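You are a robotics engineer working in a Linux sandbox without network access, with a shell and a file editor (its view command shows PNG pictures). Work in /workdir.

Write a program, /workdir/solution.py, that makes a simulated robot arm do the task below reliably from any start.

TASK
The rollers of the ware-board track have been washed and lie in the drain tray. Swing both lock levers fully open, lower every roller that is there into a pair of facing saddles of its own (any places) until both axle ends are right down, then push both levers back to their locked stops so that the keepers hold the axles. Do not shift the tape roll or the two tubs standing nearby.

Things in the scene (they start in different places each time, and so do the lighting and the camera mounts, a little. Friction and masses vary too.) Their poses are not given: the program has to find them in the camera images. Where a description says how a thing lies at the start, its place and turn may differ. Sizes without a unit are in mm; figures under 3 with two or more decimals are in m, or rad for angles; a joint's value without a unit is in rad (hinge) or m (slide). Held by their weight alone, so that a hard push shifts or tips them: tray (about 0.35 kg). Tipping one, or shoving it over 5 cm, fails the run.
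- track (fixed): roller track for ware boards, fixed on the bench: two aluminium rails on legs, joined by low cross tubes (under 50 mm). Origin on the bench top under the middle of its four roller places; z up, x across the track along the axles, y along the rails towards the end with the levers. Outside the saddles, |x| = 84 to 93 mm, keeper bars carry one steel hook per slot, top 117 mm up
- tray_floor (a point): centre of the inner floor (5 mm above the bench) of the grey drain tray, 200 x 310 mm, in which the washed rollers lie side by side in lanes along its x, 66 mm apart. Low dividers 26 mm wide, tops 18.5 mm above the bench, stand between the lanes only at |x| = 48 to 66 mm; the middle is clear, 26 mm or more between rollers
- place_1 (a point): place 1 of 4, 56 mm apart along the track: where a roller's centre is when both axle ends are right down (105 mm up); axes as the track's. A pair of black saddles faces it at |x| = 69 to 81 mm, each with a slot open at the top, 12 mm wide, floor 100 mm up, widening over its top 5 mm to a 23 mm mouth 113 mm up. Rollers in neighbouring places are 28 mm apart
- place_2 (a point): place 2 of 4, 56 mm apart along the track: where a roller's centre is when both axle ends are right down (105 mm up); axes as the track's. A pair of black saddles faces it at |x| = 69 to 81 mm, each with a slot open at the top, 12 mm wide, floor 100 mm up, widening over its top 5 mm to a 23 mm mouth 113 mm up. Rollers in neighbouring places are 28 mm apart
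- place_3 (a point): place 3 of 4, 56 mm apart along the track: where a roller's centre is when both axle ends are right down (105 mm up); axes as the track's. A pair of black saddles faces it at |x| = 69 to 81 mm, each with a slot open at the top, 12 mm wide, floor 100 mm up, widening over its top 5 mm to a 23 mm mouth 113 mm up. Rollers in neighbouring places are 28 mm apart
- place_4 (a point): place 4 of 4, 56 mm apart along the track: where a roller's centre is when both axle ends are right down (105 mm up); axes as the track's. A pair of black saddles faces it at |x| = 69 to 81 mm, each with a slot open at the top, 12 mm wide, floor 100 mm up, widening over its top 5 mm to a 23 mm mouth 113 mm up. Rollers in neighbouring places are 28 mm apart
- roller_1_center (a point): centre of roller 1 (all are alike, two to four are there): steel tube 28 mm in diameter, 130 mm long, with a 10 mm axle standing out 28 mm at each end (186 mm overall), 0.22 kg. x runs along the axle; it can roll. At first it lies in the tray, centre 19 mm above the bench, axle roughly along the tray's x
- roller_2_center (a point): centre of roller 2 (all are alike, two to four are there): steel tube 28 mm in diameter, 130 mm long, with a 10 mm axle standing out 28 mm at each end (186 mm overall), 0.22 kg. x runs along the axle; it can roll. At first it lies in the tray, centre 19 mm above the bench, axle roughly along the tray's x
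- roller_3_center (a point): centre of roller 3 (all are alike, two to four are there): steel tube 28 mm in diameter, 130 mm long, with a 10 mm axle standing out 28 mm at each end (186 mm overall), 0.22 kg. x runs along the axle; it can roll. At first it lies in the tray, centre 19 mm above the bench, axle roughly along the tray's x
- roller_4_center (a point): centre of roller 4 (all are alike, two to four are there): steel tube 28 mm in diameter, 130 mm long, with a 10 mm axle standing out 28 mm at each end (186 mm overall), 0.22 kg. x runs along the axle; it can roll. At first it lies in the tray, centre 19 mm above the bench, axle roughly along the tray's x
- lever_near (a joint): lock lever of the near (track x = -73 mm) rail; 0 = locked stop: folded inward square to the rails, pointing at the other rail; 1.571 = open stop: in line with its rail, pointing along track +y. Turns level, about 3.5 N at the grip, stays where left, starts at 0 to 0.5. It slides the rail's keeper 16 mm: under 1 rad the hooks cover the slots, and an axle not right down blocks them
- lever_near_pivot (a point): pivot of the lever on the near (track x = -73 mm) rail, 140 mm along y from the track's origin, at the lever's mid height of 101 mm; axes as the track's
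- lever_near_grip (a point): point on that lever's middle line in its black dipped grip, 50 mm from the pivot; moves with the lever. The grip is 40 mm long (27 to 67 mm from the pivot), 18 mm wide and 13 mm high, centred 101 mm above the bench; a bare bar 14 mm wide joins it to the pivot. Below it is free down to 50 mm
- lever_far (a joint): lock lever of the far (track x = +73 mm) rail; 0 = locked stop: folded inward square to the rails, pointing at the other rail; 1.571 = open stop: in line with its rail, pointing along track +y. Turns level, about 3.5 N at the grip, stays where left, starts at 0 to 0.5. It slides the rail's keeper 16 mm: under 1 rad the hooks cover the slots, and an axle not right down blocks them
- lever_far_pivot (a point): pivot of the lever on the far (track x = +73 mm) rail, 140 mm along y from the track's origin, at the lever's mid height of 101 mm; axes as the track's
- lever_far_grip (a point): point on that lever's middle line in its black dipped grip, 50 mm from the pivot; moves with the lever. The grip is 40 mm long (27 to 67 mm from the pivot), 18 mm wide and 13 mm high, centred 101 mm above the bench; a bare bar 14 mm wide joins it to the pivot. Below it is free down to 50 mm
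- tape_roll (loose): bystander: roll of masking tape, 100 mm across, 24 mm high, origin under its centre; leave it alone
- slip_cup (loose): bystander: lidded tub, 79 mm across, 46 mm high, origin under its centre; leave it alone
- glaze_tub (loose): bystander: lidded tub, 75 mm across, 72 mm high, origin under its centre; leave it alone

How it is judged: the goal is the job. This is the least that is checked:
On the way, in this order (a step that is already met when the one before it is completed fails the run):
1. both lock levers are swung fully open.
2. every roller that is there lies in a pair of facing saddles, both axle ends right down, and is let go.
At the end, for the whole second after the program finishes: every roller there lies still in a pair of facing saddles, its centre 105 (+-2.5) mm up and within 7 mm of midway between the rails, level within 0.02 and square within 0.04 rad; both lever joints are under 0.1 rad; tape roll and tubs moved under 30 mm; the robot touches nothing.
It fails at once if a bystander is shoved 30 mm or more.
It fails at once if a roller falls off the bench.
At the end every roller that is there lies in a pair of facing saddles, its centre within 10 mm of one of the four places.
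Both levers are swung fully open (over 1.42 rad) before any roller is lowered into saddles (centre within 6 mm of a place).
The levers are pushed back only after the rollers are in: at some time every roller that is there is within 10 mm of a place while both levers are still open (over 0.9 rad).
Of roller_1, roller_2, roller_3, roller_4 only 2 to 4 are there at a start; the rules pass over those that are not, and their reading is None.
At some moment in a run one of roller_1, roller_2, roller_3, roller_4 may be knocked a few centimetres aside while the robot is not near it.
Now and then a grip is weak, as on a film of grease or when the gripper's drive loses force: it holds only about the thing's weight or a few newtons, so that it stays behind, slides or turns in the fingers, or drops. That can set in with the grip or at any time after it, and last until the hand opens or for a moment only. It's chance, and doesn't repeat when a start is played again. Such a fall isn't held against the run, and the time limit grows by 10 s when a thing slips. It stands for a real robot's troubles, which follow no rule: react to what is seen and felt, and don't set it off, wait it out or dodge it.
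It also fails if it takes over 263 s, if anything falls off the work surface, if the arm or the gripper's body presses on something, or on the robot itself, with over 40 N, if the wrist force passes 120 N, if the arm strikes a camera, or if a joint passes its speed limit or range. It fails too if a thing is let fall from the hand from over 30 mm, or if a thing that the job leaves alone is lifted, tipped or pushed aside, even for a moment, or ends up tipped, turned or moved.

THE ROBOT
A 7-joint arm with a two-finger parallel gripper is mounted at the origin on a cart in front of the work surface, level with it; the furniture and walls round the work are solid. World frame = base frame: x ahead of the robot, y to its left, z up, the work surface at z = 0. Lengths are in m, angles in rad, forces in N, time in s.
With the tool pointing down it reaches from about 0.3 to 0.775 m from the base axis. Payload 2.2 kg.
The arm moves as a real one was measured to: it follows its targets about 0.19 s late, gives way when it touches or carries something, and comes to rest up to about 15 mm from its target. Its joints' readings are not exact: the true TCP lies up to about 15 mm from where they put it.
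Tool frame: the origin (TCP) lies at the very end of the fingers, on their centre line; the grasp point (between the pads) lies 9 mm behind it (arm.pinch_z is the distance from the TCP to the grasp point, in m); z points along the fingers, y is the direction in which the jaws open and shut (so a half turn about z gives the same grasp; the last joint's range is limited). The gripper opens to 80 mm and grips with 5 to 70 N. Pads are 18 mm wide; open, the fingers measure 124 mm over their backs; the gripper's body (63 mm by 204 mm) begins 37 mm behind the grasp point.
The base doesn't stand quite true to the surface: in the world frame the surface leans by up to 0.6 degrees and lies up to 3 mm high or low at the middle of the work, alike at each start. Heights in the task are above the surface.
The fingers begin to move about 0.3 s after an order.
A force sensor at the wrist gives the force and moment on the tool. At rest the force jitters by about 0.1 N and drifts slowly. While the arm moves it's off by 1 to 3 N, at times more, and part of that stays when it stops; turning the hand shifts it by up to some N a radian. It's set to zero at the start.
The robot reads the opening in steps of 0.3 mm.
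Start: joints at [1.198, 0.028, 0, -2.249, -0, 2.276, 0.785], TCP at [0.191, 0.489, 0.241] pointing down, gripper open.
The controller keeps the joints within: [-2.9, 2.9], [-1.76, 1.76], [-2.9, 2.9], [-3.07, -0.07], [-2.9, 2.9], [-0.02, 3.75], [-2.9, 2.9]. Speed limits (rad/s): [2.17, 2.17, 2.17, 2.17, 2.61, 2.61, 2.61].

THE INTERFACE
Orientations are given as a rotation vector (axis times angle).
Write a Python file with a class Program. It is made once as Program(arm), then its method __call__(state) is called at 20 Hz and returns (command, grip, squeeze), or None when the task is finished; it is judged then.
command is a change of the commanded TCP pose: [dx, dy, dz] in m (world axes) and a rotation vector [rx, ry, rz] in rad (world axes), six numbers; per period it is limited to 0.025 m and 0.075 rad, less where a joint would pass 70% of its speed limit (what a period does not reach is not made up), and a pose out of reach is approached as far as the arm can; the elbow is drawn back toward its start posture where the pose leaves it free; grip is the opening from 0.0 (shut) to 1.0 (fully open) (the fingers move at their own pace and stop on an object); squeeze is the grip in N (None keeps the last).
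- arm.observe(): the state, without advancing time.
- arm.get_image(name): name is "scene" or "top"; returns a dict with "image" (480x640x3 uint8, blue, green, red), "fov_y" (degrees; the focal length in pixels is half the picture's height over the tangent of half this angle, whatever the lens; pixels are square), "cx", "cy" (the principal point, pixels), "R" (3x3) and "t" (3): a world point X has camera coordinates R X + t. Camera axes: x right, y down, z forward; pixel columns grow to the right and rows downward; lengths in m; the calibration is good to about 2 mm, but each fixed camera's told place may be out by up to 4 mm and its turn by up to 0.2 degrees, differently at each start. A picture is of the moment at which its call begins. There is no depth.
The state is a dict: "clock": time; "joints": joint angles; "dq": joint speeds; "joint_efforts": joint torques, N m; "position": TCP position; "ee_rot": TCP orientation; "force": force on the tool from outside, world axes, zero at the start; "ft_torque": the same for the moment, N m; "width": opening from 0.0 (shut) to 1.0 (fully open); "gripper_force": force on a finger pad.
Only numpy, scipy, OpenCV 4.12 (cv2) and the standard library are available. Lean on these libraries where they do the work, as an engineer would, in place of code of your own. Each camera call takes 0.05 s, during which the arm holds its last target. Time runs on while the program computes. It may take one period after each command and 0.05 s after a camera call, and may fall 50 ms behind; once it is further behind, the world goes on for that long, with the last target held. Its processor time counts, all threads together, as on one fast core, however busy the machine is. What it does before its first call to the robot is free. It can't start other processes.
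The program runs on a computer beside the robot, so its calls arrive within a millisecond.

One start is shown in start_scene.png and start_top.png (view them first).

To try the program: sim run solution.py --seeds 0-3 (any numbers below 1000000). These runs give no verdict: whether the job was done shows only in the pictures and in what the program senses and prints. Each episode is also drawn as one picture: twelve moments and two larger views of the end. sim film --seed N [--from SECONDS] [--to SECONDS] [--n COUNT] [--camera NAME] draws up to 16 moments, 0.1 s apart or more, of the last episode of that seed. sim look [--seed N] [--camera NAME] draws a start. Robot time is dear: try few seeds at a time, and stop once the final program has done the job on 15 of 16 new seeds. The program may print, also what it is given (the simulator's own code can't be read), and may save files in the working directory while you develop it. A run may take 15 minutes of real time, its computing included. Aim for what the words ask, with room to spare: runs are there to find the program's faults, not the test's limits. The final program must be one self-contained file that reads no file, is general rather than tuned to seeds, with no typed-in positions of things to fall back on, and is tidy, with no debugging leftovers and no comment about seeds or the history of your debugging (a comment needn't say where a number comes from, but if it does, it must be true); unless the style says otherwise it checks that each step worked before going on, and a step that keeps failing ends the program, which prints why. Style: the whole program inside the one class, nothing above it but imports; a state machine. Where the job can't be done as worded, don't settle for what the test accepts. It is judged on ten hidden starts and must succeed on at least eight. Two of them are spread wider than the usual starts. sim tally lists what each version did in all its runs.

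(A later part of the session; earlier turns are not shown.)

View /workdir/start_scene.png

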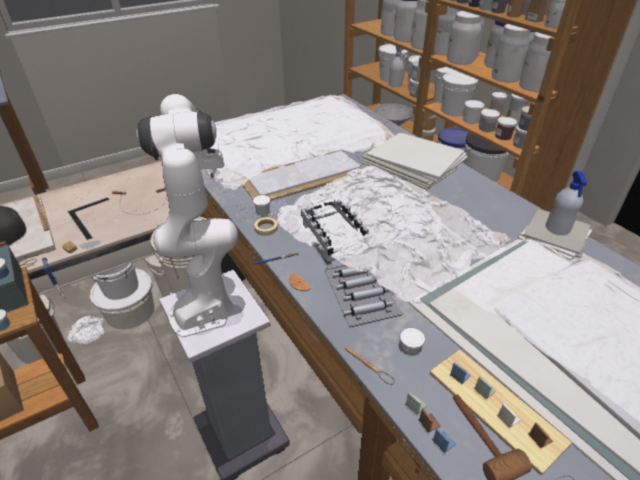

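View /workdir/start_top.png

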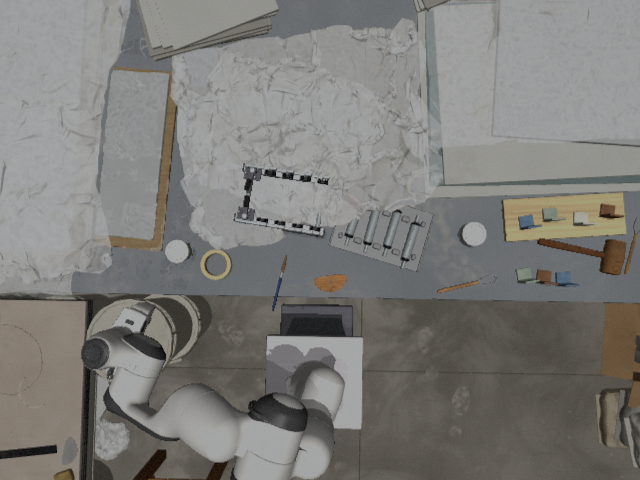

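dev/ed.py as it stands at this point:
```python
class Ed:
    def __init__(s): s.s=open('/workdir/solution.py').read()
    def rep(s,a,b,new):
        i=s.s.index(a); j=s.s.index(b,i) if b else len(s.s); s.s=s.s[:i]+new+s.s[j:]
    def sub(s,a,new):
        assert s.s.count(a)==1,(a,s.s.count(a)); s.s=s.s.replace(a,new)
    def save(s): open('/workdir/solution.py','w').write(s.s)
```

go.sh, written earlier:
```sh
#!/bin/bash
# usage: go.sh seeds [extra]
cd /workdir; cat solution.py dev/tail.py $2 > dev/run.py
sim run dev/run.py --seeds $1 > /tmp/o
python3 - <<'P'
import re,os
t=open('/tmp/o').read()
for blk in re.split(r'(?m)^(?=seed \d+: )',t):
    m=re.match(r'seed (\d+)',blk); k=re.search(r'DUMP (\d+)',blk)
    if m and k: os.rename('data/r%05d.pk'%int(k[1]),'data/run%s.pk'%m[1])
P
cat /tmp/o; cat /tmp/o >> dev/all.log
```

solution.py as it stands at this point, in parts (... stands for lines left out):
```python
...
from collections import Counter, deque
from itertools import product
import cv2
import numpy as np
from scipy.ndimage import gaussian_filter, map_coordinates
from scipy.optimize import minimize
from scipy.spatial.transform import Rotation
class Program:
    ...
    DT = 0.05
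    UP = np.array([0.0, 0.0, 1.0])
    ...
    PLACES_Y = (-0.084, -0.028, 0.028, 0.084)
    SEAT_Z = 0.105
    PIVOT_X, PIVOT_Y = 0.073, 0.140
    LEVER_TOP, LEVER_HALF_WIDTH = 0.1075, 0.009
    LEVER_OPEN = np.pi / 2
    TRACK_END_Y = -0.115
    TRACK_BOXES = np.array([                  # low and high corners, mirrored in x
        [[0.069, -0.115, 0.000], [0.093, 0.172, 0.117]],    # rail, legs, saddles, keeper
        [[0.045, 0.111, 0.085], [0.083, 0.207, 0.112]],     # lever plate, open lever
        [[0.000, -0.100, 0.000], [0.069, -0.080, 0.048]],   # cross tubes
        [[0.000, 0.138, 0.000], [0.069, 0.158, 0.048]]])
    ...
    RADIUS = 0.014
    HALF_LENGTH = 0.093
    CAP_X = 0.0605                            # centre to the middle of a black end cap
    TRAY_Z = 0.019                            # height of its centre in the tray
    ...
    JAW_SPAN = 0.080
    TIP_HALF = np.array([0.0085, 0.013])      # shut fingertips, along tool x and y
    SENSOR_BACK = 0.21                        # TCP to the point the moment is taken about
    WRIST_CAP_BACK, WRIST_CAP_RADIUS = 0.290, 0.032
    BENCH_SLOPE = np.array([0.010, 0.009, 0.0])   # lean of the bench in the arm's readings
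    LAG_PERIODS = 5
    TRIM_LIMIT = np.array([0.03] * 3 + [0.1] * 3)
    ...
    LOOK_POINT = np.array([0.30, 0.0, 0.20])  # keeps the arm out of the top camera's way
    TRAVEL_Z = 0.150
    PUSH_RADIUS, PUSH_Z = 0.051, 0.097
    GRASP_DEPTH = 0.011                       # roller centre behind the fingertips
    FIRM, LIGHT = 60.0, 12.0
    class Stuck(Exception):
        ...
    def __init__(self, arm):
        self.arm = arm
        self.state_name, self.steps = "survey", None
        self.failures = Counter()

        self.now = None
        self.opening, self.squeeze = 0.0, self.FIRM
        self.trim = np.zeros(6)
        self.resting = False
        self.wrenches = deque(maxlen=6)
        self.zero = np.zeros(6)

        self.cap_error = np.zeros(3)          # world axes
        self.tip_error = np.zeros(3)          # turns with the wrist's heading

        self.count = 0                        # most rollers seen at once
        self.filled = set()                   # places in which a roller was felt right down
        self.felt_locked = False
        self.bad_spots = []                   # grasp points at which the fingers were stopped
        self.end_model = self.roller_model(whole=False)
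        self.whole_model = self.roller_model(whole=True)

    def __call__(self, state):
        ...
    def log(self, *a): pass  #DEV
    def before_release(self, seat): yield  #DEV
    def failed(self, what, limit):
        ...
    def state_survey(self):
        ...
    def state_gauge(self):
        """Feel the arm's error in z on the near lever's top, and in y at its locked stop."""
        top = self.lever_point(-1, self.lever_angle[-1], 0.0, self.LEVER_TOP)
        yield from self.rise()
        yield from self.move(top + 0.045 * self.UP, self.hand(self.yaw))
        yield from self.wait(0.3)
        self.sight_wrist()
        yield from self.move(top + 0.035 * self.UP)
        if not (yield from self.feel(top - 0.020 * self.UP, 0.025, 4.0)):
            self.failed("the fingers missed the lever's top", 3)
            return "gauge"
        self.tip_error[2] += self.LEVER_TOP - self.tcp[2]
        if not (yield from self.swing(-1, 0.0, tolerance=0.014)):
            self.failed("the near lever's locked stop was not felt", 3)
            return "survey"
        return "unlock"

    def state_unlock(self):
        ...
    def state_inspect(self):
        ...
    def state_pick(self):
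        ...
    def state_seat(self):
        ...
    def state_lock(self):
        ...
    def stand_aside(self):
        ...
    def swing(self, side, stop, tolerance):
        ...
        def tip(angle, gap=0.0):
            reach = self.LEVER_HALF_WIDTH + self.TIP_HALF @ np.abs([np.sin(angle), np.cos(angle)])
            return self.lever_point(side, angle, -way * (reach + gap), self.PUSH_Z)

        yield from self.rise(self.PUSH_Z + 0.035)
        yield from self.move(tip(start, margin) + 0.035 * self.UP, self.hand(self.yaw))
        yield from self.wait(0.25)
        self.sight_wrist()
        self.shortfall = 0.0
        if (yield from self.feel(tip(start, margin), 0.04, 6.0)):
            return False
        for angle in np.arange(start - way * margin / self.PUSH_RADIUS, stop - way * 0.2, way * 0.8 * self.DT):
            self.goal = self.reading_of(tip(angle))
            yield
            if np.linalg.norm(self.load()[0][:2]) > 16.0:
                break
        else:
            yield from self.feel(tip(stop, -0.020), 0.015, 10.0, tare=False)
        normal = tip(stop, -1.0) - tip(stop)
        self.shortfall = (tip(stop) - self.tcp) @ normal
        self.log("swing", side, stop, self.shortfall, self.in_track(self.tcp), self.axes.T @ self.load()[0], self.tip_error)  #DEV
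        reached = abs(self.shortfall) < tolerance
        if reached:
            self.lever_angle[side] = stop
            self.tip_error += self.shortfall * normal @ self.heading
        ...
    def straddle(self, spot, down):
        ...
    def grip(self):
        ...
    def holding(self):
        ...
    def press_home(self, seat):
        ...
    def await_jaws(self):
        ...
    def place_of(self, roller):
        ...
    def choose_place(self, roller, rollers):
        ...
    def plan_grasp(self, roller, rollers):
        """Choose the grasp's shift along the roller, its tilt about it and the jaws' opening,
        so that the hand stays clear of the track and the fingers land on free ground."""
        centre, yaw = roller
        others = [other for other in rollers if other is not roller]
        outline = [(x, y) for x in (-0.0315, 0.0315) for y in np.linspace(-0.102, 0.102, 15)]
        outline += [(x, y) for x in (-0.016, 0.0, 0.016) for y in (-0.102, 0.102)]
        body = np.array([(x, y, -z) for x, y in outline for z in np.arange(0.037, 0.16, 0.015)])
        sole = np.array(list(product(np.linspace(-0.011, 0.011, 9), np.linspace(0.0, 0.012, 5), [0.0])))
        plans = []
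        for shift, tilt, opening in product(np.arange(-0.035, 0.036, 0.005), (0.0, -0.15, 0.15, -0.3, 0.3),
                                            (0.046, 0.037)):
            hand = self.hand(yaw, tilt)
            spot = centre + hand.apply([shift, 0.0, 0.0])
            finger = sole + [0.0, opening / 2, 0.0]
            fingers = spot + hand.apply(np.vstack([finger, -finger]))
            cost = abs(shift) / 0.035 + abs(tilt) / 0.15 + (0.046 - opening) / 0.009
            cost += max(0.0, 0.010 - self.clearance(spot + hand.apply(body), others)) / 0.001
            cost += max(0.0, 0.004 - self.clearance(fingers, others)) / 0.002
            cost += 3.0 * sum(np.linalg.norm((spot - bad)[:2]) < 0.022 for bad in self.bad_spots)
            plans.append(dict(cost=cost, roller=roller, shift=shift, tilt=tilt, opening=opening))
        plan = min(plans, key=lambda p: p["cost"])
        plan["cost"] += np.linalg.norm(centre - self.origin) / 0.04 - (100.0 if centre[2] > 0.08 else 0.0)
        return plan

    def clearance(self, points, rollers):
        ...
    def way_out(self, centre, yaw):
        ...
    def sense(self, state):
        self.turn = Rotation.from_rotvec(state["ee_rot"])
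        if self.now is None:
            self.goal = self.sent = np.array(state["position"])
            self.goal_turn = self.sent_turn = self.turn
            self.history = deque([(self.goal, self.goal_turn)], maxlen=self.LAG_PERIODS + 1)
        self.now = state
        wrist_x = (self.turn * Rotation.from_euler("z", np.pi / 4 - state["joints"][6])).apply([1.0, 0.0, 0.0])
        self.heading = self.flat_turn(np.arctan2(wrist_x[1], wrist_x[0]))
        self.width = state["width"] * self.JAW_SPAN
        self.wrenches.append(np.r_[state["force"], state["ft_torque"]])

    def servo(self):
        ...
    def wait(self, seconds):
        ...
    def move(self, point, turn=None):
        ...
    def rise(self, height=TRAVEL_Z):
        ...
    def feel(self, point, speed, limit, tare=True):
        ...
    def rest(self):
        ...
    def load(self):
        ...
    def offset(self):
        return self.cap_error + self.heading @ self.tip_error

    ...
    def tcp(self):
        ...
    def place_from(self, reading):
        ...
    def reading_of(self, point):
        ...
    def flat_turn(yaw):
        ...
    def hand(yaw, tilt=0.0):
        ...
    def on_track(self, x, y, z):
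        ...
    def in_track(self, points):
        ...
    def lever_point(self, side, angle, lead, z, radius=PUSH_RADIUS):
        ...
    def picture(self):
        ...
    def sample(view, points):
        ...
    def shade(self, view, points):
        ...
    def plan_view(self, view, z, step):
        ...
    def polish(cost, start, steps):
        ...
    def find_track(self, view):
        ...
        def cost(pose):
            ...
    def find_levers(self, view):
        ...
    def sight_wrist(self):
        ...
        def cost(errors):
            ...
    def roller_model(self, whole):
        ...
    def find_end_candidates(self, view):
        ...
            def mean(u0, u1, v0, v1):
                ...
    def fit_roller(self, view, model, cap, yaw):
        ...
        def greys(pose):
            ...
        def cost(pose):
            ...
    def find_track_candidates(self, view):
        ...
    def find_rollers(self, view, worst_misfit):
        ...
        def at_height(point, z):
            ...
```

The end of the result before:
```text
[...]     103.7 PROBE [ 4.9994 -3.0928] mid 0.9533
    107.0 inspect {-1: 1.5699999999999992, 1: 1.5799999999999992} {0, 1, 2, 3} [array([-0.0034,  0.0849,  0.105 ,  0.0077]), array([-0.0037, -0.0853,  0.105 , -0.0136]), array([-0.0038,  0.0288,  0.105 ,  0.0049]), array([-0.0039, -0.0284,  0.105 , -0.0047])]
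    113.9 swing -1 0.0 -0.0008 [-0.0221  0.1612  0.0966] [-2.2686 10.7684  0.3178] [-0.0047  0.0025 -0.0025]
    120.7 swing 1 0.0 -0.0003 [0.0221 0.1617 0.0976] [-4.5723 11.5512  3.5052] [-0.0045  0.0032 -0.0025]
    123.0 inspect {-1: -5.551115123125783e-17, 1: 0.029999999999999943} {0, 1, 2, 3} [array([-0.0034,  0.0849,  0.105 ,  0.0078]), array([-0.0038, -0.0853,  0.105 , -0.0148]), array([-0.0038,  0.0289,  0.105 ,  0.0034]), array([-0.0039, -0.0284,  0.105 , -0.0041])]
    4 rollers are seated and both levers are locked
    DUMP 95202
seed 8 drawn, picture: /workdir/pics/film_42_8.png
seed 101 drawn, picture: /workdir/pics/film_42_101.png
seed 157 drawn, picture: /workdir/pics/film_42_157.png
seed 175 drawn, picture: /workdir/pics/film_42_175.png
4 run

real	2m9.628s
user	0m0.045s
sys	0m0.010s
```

```bash
cd /workdir/dev; python3 - <<'E'
from ed import Ed
e=Ed()
e.rep('        wrist_x = ','        self.width =','''        self.wrist = (self.turn * Rotation.from_euler("z", np.pi / 4 - state["joints"][6])).as_matrix()
''')
e.sub('self.cap_error + self.heading @ self.tip_error','self.cap_error + self.wrist @ self.tip_error')
e.sub('self.tip_error += self.shortfall * normal @ self.heading','self.tip_error += self.shortfall * normal @ self.wrist')
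e.sub('self.tip_error[2] += self.LEVER_TOP - self.tcp[2]','self.tip_error += (self.LEVER_TOP - self.tcp[2]) * self.UP @ self.wrist')
e.sub("# turns with the wrist's heading","# axes of the link that carries the cap")
e.sub('''product(np.arange(-0.035, 0.036, 0.005), (0.0, -0.15, 0.15, -0.3, 0.3),
                                            (0.046, 0.037)):''','''product(np.arange(-7, 8) * 0.005, np.arange(-3, 4) * 0.1, (0.046, 0.037)):''')
e.sub('max(0.0, 0.010 - self.clearance(spot','max(0.0, 0.008 - self.clearance(spot')
e.save()
E
cat > drop.py <<'E'
    def servo(s):
        # staged drops: once per roller, at a phase of the carry
        if not hasattr(s,'dr'): s.dr=set(); s.dt=None; s.k=int(abs(s.origin[0]*1e4))%5 if hasattr(s,'origin') else 0; s.n=0
        if s.dt is not None and s.now['clock']>s.dt: s.opening=0.; s.dt=None
        if s.state_name in('pick','seat') and s.width>.02 and s.now['gripper_force']>30 and len(s.filled) not in s.dr and s.n<3:
            x,y,z=s.in_track(s.place_from(s.goal)); py=s.PLACES_Y[s.place]
            ph=(int(abs(s.origin[0]*1e4))+s.n)%5
            hit=[z>.025, s.state_name=='seat' and y>-.2, s.state_name=='seat' and y>py-.06, s.state_name=='seat' and y>py-.012, s.state_name=='seat' and z<.140][ph]
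            if hit: s.dr.add(len(s.filled)); s.n+=1; s.opening=.034; s.dt=s.now['clock']+.25; s.log('STAGED DROP',ph,np.array([x,y,z]))
        return super().servo()
E
cd ..; time dev/go.sh 1,3,12,16 dev/drop.py | grep -v 'swing\|straddle 0.011\|closed'
```

```text
seed 1: ran (138.81 s, 5.96 s of it while the program computed)
  peaks (forces smoothed over 0.04 s; joint_speed as a share of its limit): {'wrist_N': 13.44, 'joint_speed': 0.5}
  printed:
    0.1 track [0.4922 0.0421 0.    ] 0.1336 {-1: 0.2699999999999998, 1: 0.1099999999999999} 4
    24.8 inspect {-1: 1.599999999999999, 1: 1.5799999999999992} set() [array([-0.0803, -0.3665,  0.019 , -0.1465]), array([-0.0508, -0.2427,  0.019 , -0.1065]), array([-0.0753, -0.3037,  0.019 , -0.1628]), array([-0.0864, -0.4371,  0.019 , -0.1457])]
    24.8 plan [6.2169 0.     0.     0.046 ] 3
    30.0 top -0.0001 [-0.0042  0.0127 -0.0032]
    34.4 STAGED DROP 1 [-0.0425 -0.1882  0.1489]
    35.9 s: a roller slipped from the fingers; trying again
    37.4 inspect {-1: 1.609999999999999, 1: 1.5699999999999992} set() [array([-0.0105, -0.1439,  0.019 , -0.196 ]), array([-0.0805, -0.3671,  0.019 , -0.1538]), array([-0.0754, -0.304 ,  0.019 , -0.1571]), array([-0.0864, -0.4372,  0.019 , -0.1456])]
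    37.4 plan [3.6377 0.     0.     0.046 ] 3
    42.8 top 0.0055 [-0.0059  0.0119 -0.0031]
    45.4 straddle 0.0108 [-0.0003 -0.0008 -0.0108] [ 0.1653 -0.6863  1.0097]
    52.0 seat [ 0.0011 -0.0006 -0.0006] [-4.7593 -1.3249  8.8252] [0.0306 0.0127 0.6379]
    54.5 inspect {-1: 1.609999999999999, 1: 1.5699999999999992} {3} [array([-0.085 , -0.2962,  0.019 , -0.1535]), array([-0.0806, -0.3664,  0.019 , -0.1459]), array([-0.0867, -0.437 ,  0.019 , -0.146 ]), array([ 0.0039,  0.0836,  0.105 , -0.0088])]
    54.5 plan [7.7182 0.     0.     0.046 ] 2
    59.7 top -0.0003 [-0.0034  0.013  -0.0032]
    64.7 STAGED DROP 2 [-0.0169 -0.0259  0.1447]
    66.7 s: a roller slipped from the fingers; trying again
    68.3 inspect {-1: 1.609999999999999, 1: 1.5799999999999992} {3} [array([-0.0806, -0.3663,  0.019 , -0.1452]), array([-0.0867, -0.4371,  0.019 , -0.1461]), array([ 0.0038,  0.0836,  0.105 , -0.0086]), array([-0.0126,  0.0275,  0.105 , -0.0109])]
    68.3 plan [-97.2684   0.       0.       0.046 ] 2
    72.2 top -0.0107 [-0.0074  0.0095 -0.0032]
    79.2 seat [0.0028 0.0001 0.0031] [-1.3932  0.2484  7.005 ] [-0.029  -0.432   0.0141]
    80.3 pressed [0.0014 0.0002 0.0001]
    82.8 inspect {-1: 1.609999999999999, 1: 1.5699999999999992} {2, 3} [array([-0.0805, -0.3663,  0.019 , -0.1454]), array([-0.0867, -0.437 ,  0.019 , -0.1459]), array([ 0.0039,  0.0836,  0.105 , -0.0074]), array([ 0.0012,  0.0273,  0.105 , -0.005 ])]
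    82.8 plan [9.3892 0.     0.     0.046 ] 1
    88.3 top -0.0009 [-0.0026  0.0136 -0.0032]
    93.6 STAGED DROP 3 [-0.0061 -0.0386  0.144 ]
    95.8 s: a roller slipped from the fingers; trying again
    97.4 inspect {-1: 1.599999999999999, 1: 1.5699999999999992} {2, 3} [array([-0.0867, -0.4371,  0.019 , -0.146 ]), array([ 0.0039,  0.0837,  0.105 , -0.0096]), array([ 0.0012,  0.0274,  0.105 , -0.0056]), array([-0.0004, -0.0284,  0.105 , -0.0095])]
    97.4 plan [-97.2807   0.       0.       0.046 ] 1
    101.7 top 0.0004 [-0.0071  0.0102 -0.0032]
    103.3 inspect {-1: 1.609999999999999, 1: 1.5799999999999992} {1, 2, 3} [array([-0.0867, -0.4371,  0.019 , -0.1449]), array([ 0.0039,  0.0837,  0.105 , -0.0082]), array([ 0.0005, -0.0291,  0.105 , -0.0107]), array([ 0.0013,  0.0274,  0.105 , -0.0065])]
    103.3 plan [11.1505  0.      0.      0.046 ] 0
    109.0 top -0.0013 [-0.002   0.0141 -0.0032]
    117.5 seat [ 0.0018 -0.0005  0.003 ] [-0.2228  0.2536  1.4676] [ 0.0269 -0.0345  0.0485]
    118.7 pressed [ 0.0023 -0.0006  0.0028]
    121.2 inspect {-1: 1.609999999999999, 1: 1.5699999999999992} {0, 1, 2, 3} [array([ 0.0039,  0.0836,  0.105 , -0.0068]), array([ 0.0012,  0.0273,  0.105 , -0.0045]), array([ 0.0005, -0.0284,  0.105 , -0.0151])]
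    136.9 inspect {-1: -5.551115123125783e-17, 1: -5.551115123125783e-17} {0, 1, 2, 3} [array([ 0.0039,  0.0836,  0.105 , -0.0073]), array([ 0.0012,  0.0274,  0.105 , -0.0054]), array([ 0.0005, -0.0284,  0.105 , -0.0163])]
    4 rollers are seated and both levers are locked
    DUMP 56034
seed 3: ran (120.81 s, 5.76 s of it while the program computed)
  peaks (forces smoothed over 0.04 s; joint_speed as a share of its limit): {'wrist_N': 18.02, 'joint_speed': 0.52}
  printed:
    0.1 track [0.5233 0.0378 0.    ] 0.0244 {-1: 0.19999999999999982, 1: 0.35999999999999976} 3
    24.3 inspect {-1: 1.619999999999999, 1: 1.5599999999999992} set() [array([-0.0589, -0.3375,  0.019 , -0.0428]), array([-0.0577, -0.4035,  0.019 , -0.0041]), array([-0.053 , -0.4722,  0.019 , -0.0337])]
    24.3 plan [8.5773 0.     0.     0.046 ] 2
    29.7 top -0.0006 [-0.0031  0.0035 -0.0035]
    34.9 STAGED DROP 2 [-0.0105 -0.0239  0.1447]
    37.3 s: a roller slipped from the fingers; trying again
    39.0 inspect {-1: 1.619999999999999, 1: 1.5599999999999992} set() [array([-0.0577, -0.4035,  0.019 , -0.0038]), array([-0.0529, -0.4722,  0.019 , -0.0334])]
    39.0 plan [10.2014  0.      0.      0.046 ] 2
    44.6 top -0.0009 [-0.0023  0.0039 -0.0035]
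    51.7 seat [0.0027 0.0001 0.0385] [0.1869 0.3253 6.3679] [ 0.0366  0.5342 -0.0314]
    53.8 seat [0.0017 0.0009 0.0365] [-0.1983 -0.3066  5.2188] [ 0.0936  0.3674 -0.0364]
    56.0 seat [0.0019 0.0014 0.0339] [-0.1197  0.2905  4.471 ] [ 0.023   0.3213 -0.0454]
    58.2 seat [0.0021 0.0015 0.0285] [-0.3931  0.4941  4.8657] [-0.0056  0.2196 -0.0529]
    60.4 seat [0.0021 0.0018 0.0271] [-0.0702  0.1845  3.6706] [ 0.0858  0.2854 -0.0687]
    62.5 seat [0.0022 0.0021 0.0261] [0.055  1.0314 3.1906] [-0.0578  0.2    -0.0709]
    64.7 seat [0.0021 0.0022 0.0248] [0.0972 0.8223 2.6007] [-0.0261  0.1501 -0.0856]
    66.8 seat [0.0024 0.0016 0.0236] [0.0914 1.5513 2.5143] [-0.0277  0.1608 -0.0654]
    68.1 pressed [0.0023 0.0016 0.0231]
    68.8 s: a roller was not felt right down in its saddles; trying again
    70.7 inspect {-1: 1.609999999999999, 1: 1.5599999999999992} set() [array([-0.053 , -0.4722,  0.019 , -0.0337])]
    70.7 plan [11.8884  0.      0.      0.046 ] 2
    76.4 top -0.0013 [-0.0021  0.0045 -0.0035]
    83.8 seat [0.0029 0.0005 0.0416] [-0.2016  0.7492  6.2774] [ 0.0168  0.4355 -0.052 ]
    85.9 seat [0.0019 0.0014 0.0388] [-0.149   0.3927  5.9175] [-0.0267  0.322  -0.022 ]
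    88.3 seat [0.0036 0.0011 0.0335] [0.1478 0.1669 5.4902] [ 0.0962  0.3793 -0.1312]
    90.5 seat [0.0029 0.0006 0.0328] [-0.1532 -0.0881  2.3252] [ 0.0826  0.1165 -0.0817]
    92.7 seat [0.0027 0.0005 0.0316] [-1.547   0.1586  3.5076] [-0.0573  0.1993 -0.2478]
    94.7 seat [-0.003  -0.0002  0.0318] [-3.3294 -0.6578  1.4516] [-0.0243 -0.0369 -0.0436]
    96.7 seat [0.0012 0.0007 0.0327] [3.3835 0.5454 2.4372] [0.0808 0.1231 0.0554]
    98.7 seat [-0.0029  0.0002  0.032 ] [-4.6762 -0.4929  3.1392] [-0.0246  0.0428 -0.1554]
    99.7 pressed [-0.0027  0.0003  0.0315]
    100.4 s: a roller was not felt right down in its saddles; trying again
    102.2 inspect {-1: 1.619999999999999, 1: 1.5599999999999992} set() [array([-0.0052,  0.0216,  0.019 , -0.2481])]
    102.2 plan [9.105 0.01  0.    0.046] 2
    105.1 top -0.0857 [-0.0065 -0.0001 -0.0035]
    107.7 straddle 0.0102 [-0.0011 -0.0001 -0.0102] [ 0.2292 -0.0266  0.0956]
    112.1 seat [ 0.0028 -0.0005  0.0049] [-1.4029 -2.6878  6.3542] [ 0.1114 -0.3753 -0.1301]
    113.7 pressed [ 0.0003  0.0003 -0.0009]
    116.3 inspect {-1: 1.609999999999999, 1: 1.5599999999999992} {2} [array([-0.0027,  0.0316,  0.105 , -0.0188])]
    116.3 s: a roller is missing from the picture; trying again
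    117.5 inspect {-1: 1.619999999999999, 1: 1.5599999999999992} {2} [array([-0.0027,  0.0317,  0.105 , -0.0188])]
    117.5 s: a roller is missing from the picture; trying again
    118.6 inspect {-1: 1.619999999999999, 1: 1.5599999999999992} {2} [array([-0.0027,  0.0317,  0.105 , -0.0187])]
    giving up in state 'inspect': a roller is missing from the picture (3 times)
    DUMP 56837
seed 12: ran (162.57 s, 7.97 s of it while the program computed)
  peaks (forces smoothed over 0.04 s; joint_speed as a share of its limit): {'wrist_N': 15.94, 'joint_speed': 0.49}
  printed:
    0.1 track [0.4811 0.1588 0.    ] -0.101 {-1: 0.30999999999999983, 1: 0.44999999999999973} 4
    24.9 inspect {-1: 1.5699999999999992, 1: 1.5599999999999992} set() [array([-0.0001, -0.404 ,  0.019 ,  0.1812]), array([-0.0085, -0.3387,  0.019 ,  0.2184]), array([ 0.0745, -0.4567,  0.019 ,  0.205 ]), array([ 0.0359, -0.5316,  0.019 ,  0.2052])]
    24.9 plan [8.483 0.    0.    0.046] 3
    30.2 top 0.0005 [-0.0024  0.0102 -0.0045]
    33.5 STAGED DROP 0 [-0.0087 -0.3387  0.0275]
    36.4 s: a roller slipped from the fingers; trying again
    38.1 inspect {-1: 1.5699999999999992, 1: 1.5599999999999992} set() [array([-0.0001, -0.4041,  0.019 ,  0.1823]), array([ 0.0032, -0.3397,  0.019 ,  0.2038]), array([ 0.0745, -0.4567,  0.019 ,  0.2047]), array([ 0.0359, -0.5317,  0.019 ,  0.2041])]
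    38.1 plan [8.5069 0.     0.     0.046 ] 3
    43.5 top 0.0005 [-0.0026  0.0102 -0.0045]
    52.5 seat [ 0.0012  0.0006 -0.0007] [-1.1661 -0.9104  5.7351] [ 0.0032 -0.0611 -0.0075]
    55.2 inspect {-1: 1.5699999999999992, 1: 1.5599999999999992} {3} [array([-0.0001, -0.404 ,  0.019 ,  0.1811]), array([ 0.0745, -0.4568,  0.019 ,  0.2065]), array([ 0.0359, -0.5317,  0.019 ,  0.2059]), array([ 0.0028,  0.086 ,  0.105 , -0.0046])]
    55.2 plan [10.1106  0.      0.      0.046 ] 2
    60.6 top 0.0001 [-0.0019  0.0106 -0.0045]
    65.5 STAGED DROP 1 [-0.0018 -0.1974  0.1469]
    66.9 s: a roller slipped from the fingers; trying again
    68.5 inspect {-1: 1.5699999999999992, 1: 1.5599999999999992} {3} [array([ 0.0745, -0.4567,  0.019 ,  0.2044]), array([ 0.0359, -0.5317,  0.019 ,  0.205 ]), array([ 0.002 , -0.2245,  0.019 ,  0.1799]), array([ 0.0027,  0.086 ,  0.105 , -0.0042])]
    68.5 plan [5.6322 0.     0.     0.046 ] 2
    73.9 top 0.006 [-0.0042  0.0092 -0.0045]
    82.2 seat [ 0.0009 -0.     -0.0008] [-3.2266 -1.7363  5.3161] [ 0.1363 -0.0461 -0.0264]
    84.8 inspect {-1: 1.5699999999999992, 1: 1.5599999999999992} {2, 3} [array([ 0.0745, -0.4567,  0.019 ,  0.2041]), array([ 0.0359, -0.5316,  0.019 ,  0.2049]), array([ 0.0036,  0.029 ,  0.105 , -0.0073]), array([ 0.0028,  0.0859,  0.105 , -0.0045])]
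    84.8 plan [11.5778  0.      0.      0.046 ] 1
    90.4 top -0.0002 [-0.002   0.0105 -0.0045]
    92.5 straddle -0.0002 [-0.0039  0.0023  0.0002] [-3.9229  2.4626  7.9905]
    93.9 straddle 0.0002 [-0.0004  0.0001 -0.0002] [-2.0511  2.3903 15.1886]
    93.9 s: the fingers were stopped above the roller's middle; trying again
    96.5 inspect {-1: 1.5699999999999992, 1: 1.5599999999999992} {2, 3} [array([ 0.037 , -0.532 ,  0.019 ,  0.1986]), array([ 0.0036,  0.029 ,  0.105 , -0.0073]), array([ 0.0028,  0.0859,  0.105 , -0.0037]), array([ 0.0758, -0.4543,  0.019 ,  0.2093])]
    96.5 plan [12.2392 -0.025   0.      0.046 ] 1
    101.9 top -0.0001 [-0.0017  0.0109 -0.0045]
    107.3 STAGED DROP 2 [-0.0188 -0.0834  0.1445]
    111.1 s: a roller slipped from the fingers; trying again
    112.9 inspect {-1: 1.5699999999999992, 1: 1.5599999999999992} {2, 3} [array([ 0.0036,  0.0291,  0.105 , -0.0077]), array([ 0.0388, -0.5318,  0.019 ,  0.203 ]), array([ 0.0028,  0.0859,  0.105 , -0.004 ]), array([-0.0036, -0.0581,  0.105 , -0.0627])]
    112.9 plan [-96.9984   0.       0.       0.046 ] 1
    116.9 top -0.0113 [-0.0053  0.007  -0.0045]
    124.3 seat [ 0.0018  0.0005 -0.0009] [-1.4792 -0.2666  6.1984] [-0.017  -0.4077 -0.0028]
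    126.9 inspect {-1: 1.5699999999999992, 1: 1.5599999999999992} {1, 2, 3} [array([ 0.0387, -0.5317,  0.019 ,  0.2019]), array([ 0.0036,  0.029 ,  0.105 , -0.0069]), array([ 0.0028,  0.0859,  0.105 , -0.003 ]), array([ 0.0018, -0.0275,  0.105 , -0.0074])]
    126.9 plan [13.3369  0.      0.      0.046 ] 0
    132.6 top -0.0007 [-0.001   0.0113 -0.0045]
    141.4 seat [0.0013 0.0009 0.0011] [-1.6748 -0.4954  4.5856] [ 0.0673 -0.1617  0.1599]
    143.8 inspect {-1: 1.5599999999999992, 1: 1.5599999999999992} {0, 1, 2, 3} [array([ 0.0036,  0.0292,  0.105 , -0.0079]), array([ 0.0028,  0.086 ,  0.105 , -0.0041]), array([ 0.0016, -0.0833,  0.105 , -0.0172]), array([ 0.0018, -0.0275,  0.105 , -0.0071])]
    160.6 inspect {-1: -0.01000000000000005, 1: 0.00999999999999994} {0, 1, 2, 3} [array([ 0.0028,  0.086 ,  0.105 , -0.0044]), array([ 0.0036,  0.029 ,  0.105 , -0.0073]), array([ 0.0015, -0.0832,  0.105 , -0.0178]), array([ 0.0018, -0.0274,  0.105 , -0.0074])]
    4 rollers are seated and both levers are locked
    DUMP 9926
seed 16: ran (113.81 s, 5.86 s of it while the program computed)
  peaks (forces smoothed over 0.04 s; joint_speed as a share of its limit): {'wrist_N': 17.53, 'joint_speed': 0.51}
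  printed:
    0.1 track [0.4688 0.0828 0.    ] -0.0467 {-1: 0.3999999999999998, 1: 0.17999999999999985} 3
    25.0 inspect {-1: 1.5799999999999992, 1: 1.5699999999999992} set() [array([-0.0123, -0.4122,  0.019 ,  0.4102]), array([-0.043 , -0.2849,  0.019 ,  0.3759]), array([ 0.0096, -0.4737,  0.019 ,  0.3949])]
    25.0 plan [7.2177 0.     0.     0.046 ] 2
    30.3 top 0.0001 [-0.0062  0.0035 -0.0034]
    35.5 STAGED DROP 3 [-0.0031  0.0202  0.1435]
    37.6 s: a roller slipped from the fingers; trying again
    39.3 inspect {-1: 1.5799999999999992, 1: 1.5699999999999992} set() [array([-0.0123, -0.4122,  0.019 ,  0.4109]), array([ 0.0096, -0.4737,  0.019 ,  0.3938]), array([-0.    ,  0.0288,  0.105 , -0.0021])]
    39.3 plan [-97.2783   0.       0.       0.046 ] 2
    43.7 top 0.0005 [-0.0085 -0.0008 -0.0034]
    45.4 inspect {-1: 1.5799999999999992, 1: 1.5699999999999992} {2} [array([-0.0124, -0.4123,  0.019 ,  0.4106]), array([ 0.0096, -0.4736,  0.019 ,  0.3938]), array([0.0006, 0.0289, 0.105 , 0.0005])]
    45.4 plan [10.3228  0.      0.      0.046 ] 1
    51.0 top -0.0006 [-0.0043  0.0041 -0.0034]
    57.0 STAGED DROP 4 [-0.0003 -0.0287  0.1393]
    58.4 s: a roller slipped from the fingers; trying again
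    60.0 inspect {-1: 1.5799999999999992, 1: 1.5699999999999992} {2} [array([-0.001 , -0.0284,  0.105 , -0.0123]), array([ 0.0096, -0.4737,  0.019 ,  0.3947]), array([ 0.0006,  0.029 ,  0.105 , -0.0022])]
    60.0 plan [-97.2805   0.       0.       0.046 ] 1
    64.3 top 0.0005 [-0.0083 -0.0003 -0.0034]
    65.8 inspect {-1: 1.5799999999999992, 1: 1.5699999999999992} {1, 2} [array([-0.0001, -0.0284,  0.105 , -0.012 ]), array([ 0.0096, -0.4737,  0.019 ,  0.3938]), array([0.0006, 0.0289, 0.105 , 0.0007])]
    65.8 plan [11.854  0.     0.     0.046] 0
    71.5 top -0.0011 [-0.004   0.0047 -0.0034]
    74.8 STAGED DROP 0 [ 0.0095 -0.4737  0.0289]
    77.6 s: a roller slipped from the fingers; trying again
    79.0 inspect {-1: 1.5799999999999992, 1: 1.5699999999999992} {1, 2} [array([-0.0001, -0.0284,  0.105 , -0.0113]), array([ 0.0171, -0.4671,  0.019 ,  0.3813]), array([ 0.0006,  0.0288,  0.105 , -0.0011])]
    79.0 plan [11.694  0.     0.     0.046] 0
    84.6 top -0.0011 [-0.004   0.0043 -0.0034]
    93.3 seat [ 0.0022 -0.0001 -0.0002] [-0.3525  0.1754  2.0808] [-0.0319 -0.0652 -0.0021]
    95.7 inspect {-1: 1.5799999999999992, 1: 1.5699999999999992} {0, 1, 2} [array([-0.    , -0.0284,  0.105 , -0.0117]), array([ 0.0006,  0.0288,  0.105 , -0.0009]), array([ 0.0029, -0.0841,  0.105 , -0.0034])]
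    111.8 inspect {-1: 0.029999999999999943, 1: 0.019999999999999934} {0, 1, 2} [array([-0.0001, -0.0284,  0.105 , -0.0113]), array([ 0.0006,  0.0288,  0.105 , -0.0011]), array([ 0.0029, -0.084 ,  0.105 , -0.004 ])]
    3 rollers are seated and both levers are locked
    DUMP 15260
seed 1 drawn, picture: /workdir/pics/film_46_1.png
seed 3 drawn, picture: /workdir/pics/film_46_3.png
seed 12 drawn, picture: /workdir/pics/film_46_12.png
seed 16 drawn, picture: /workdir/pics/film_46_16.png
4 run

real	2m36.165s
user	0m0.045s
sys	0m0.011s
```

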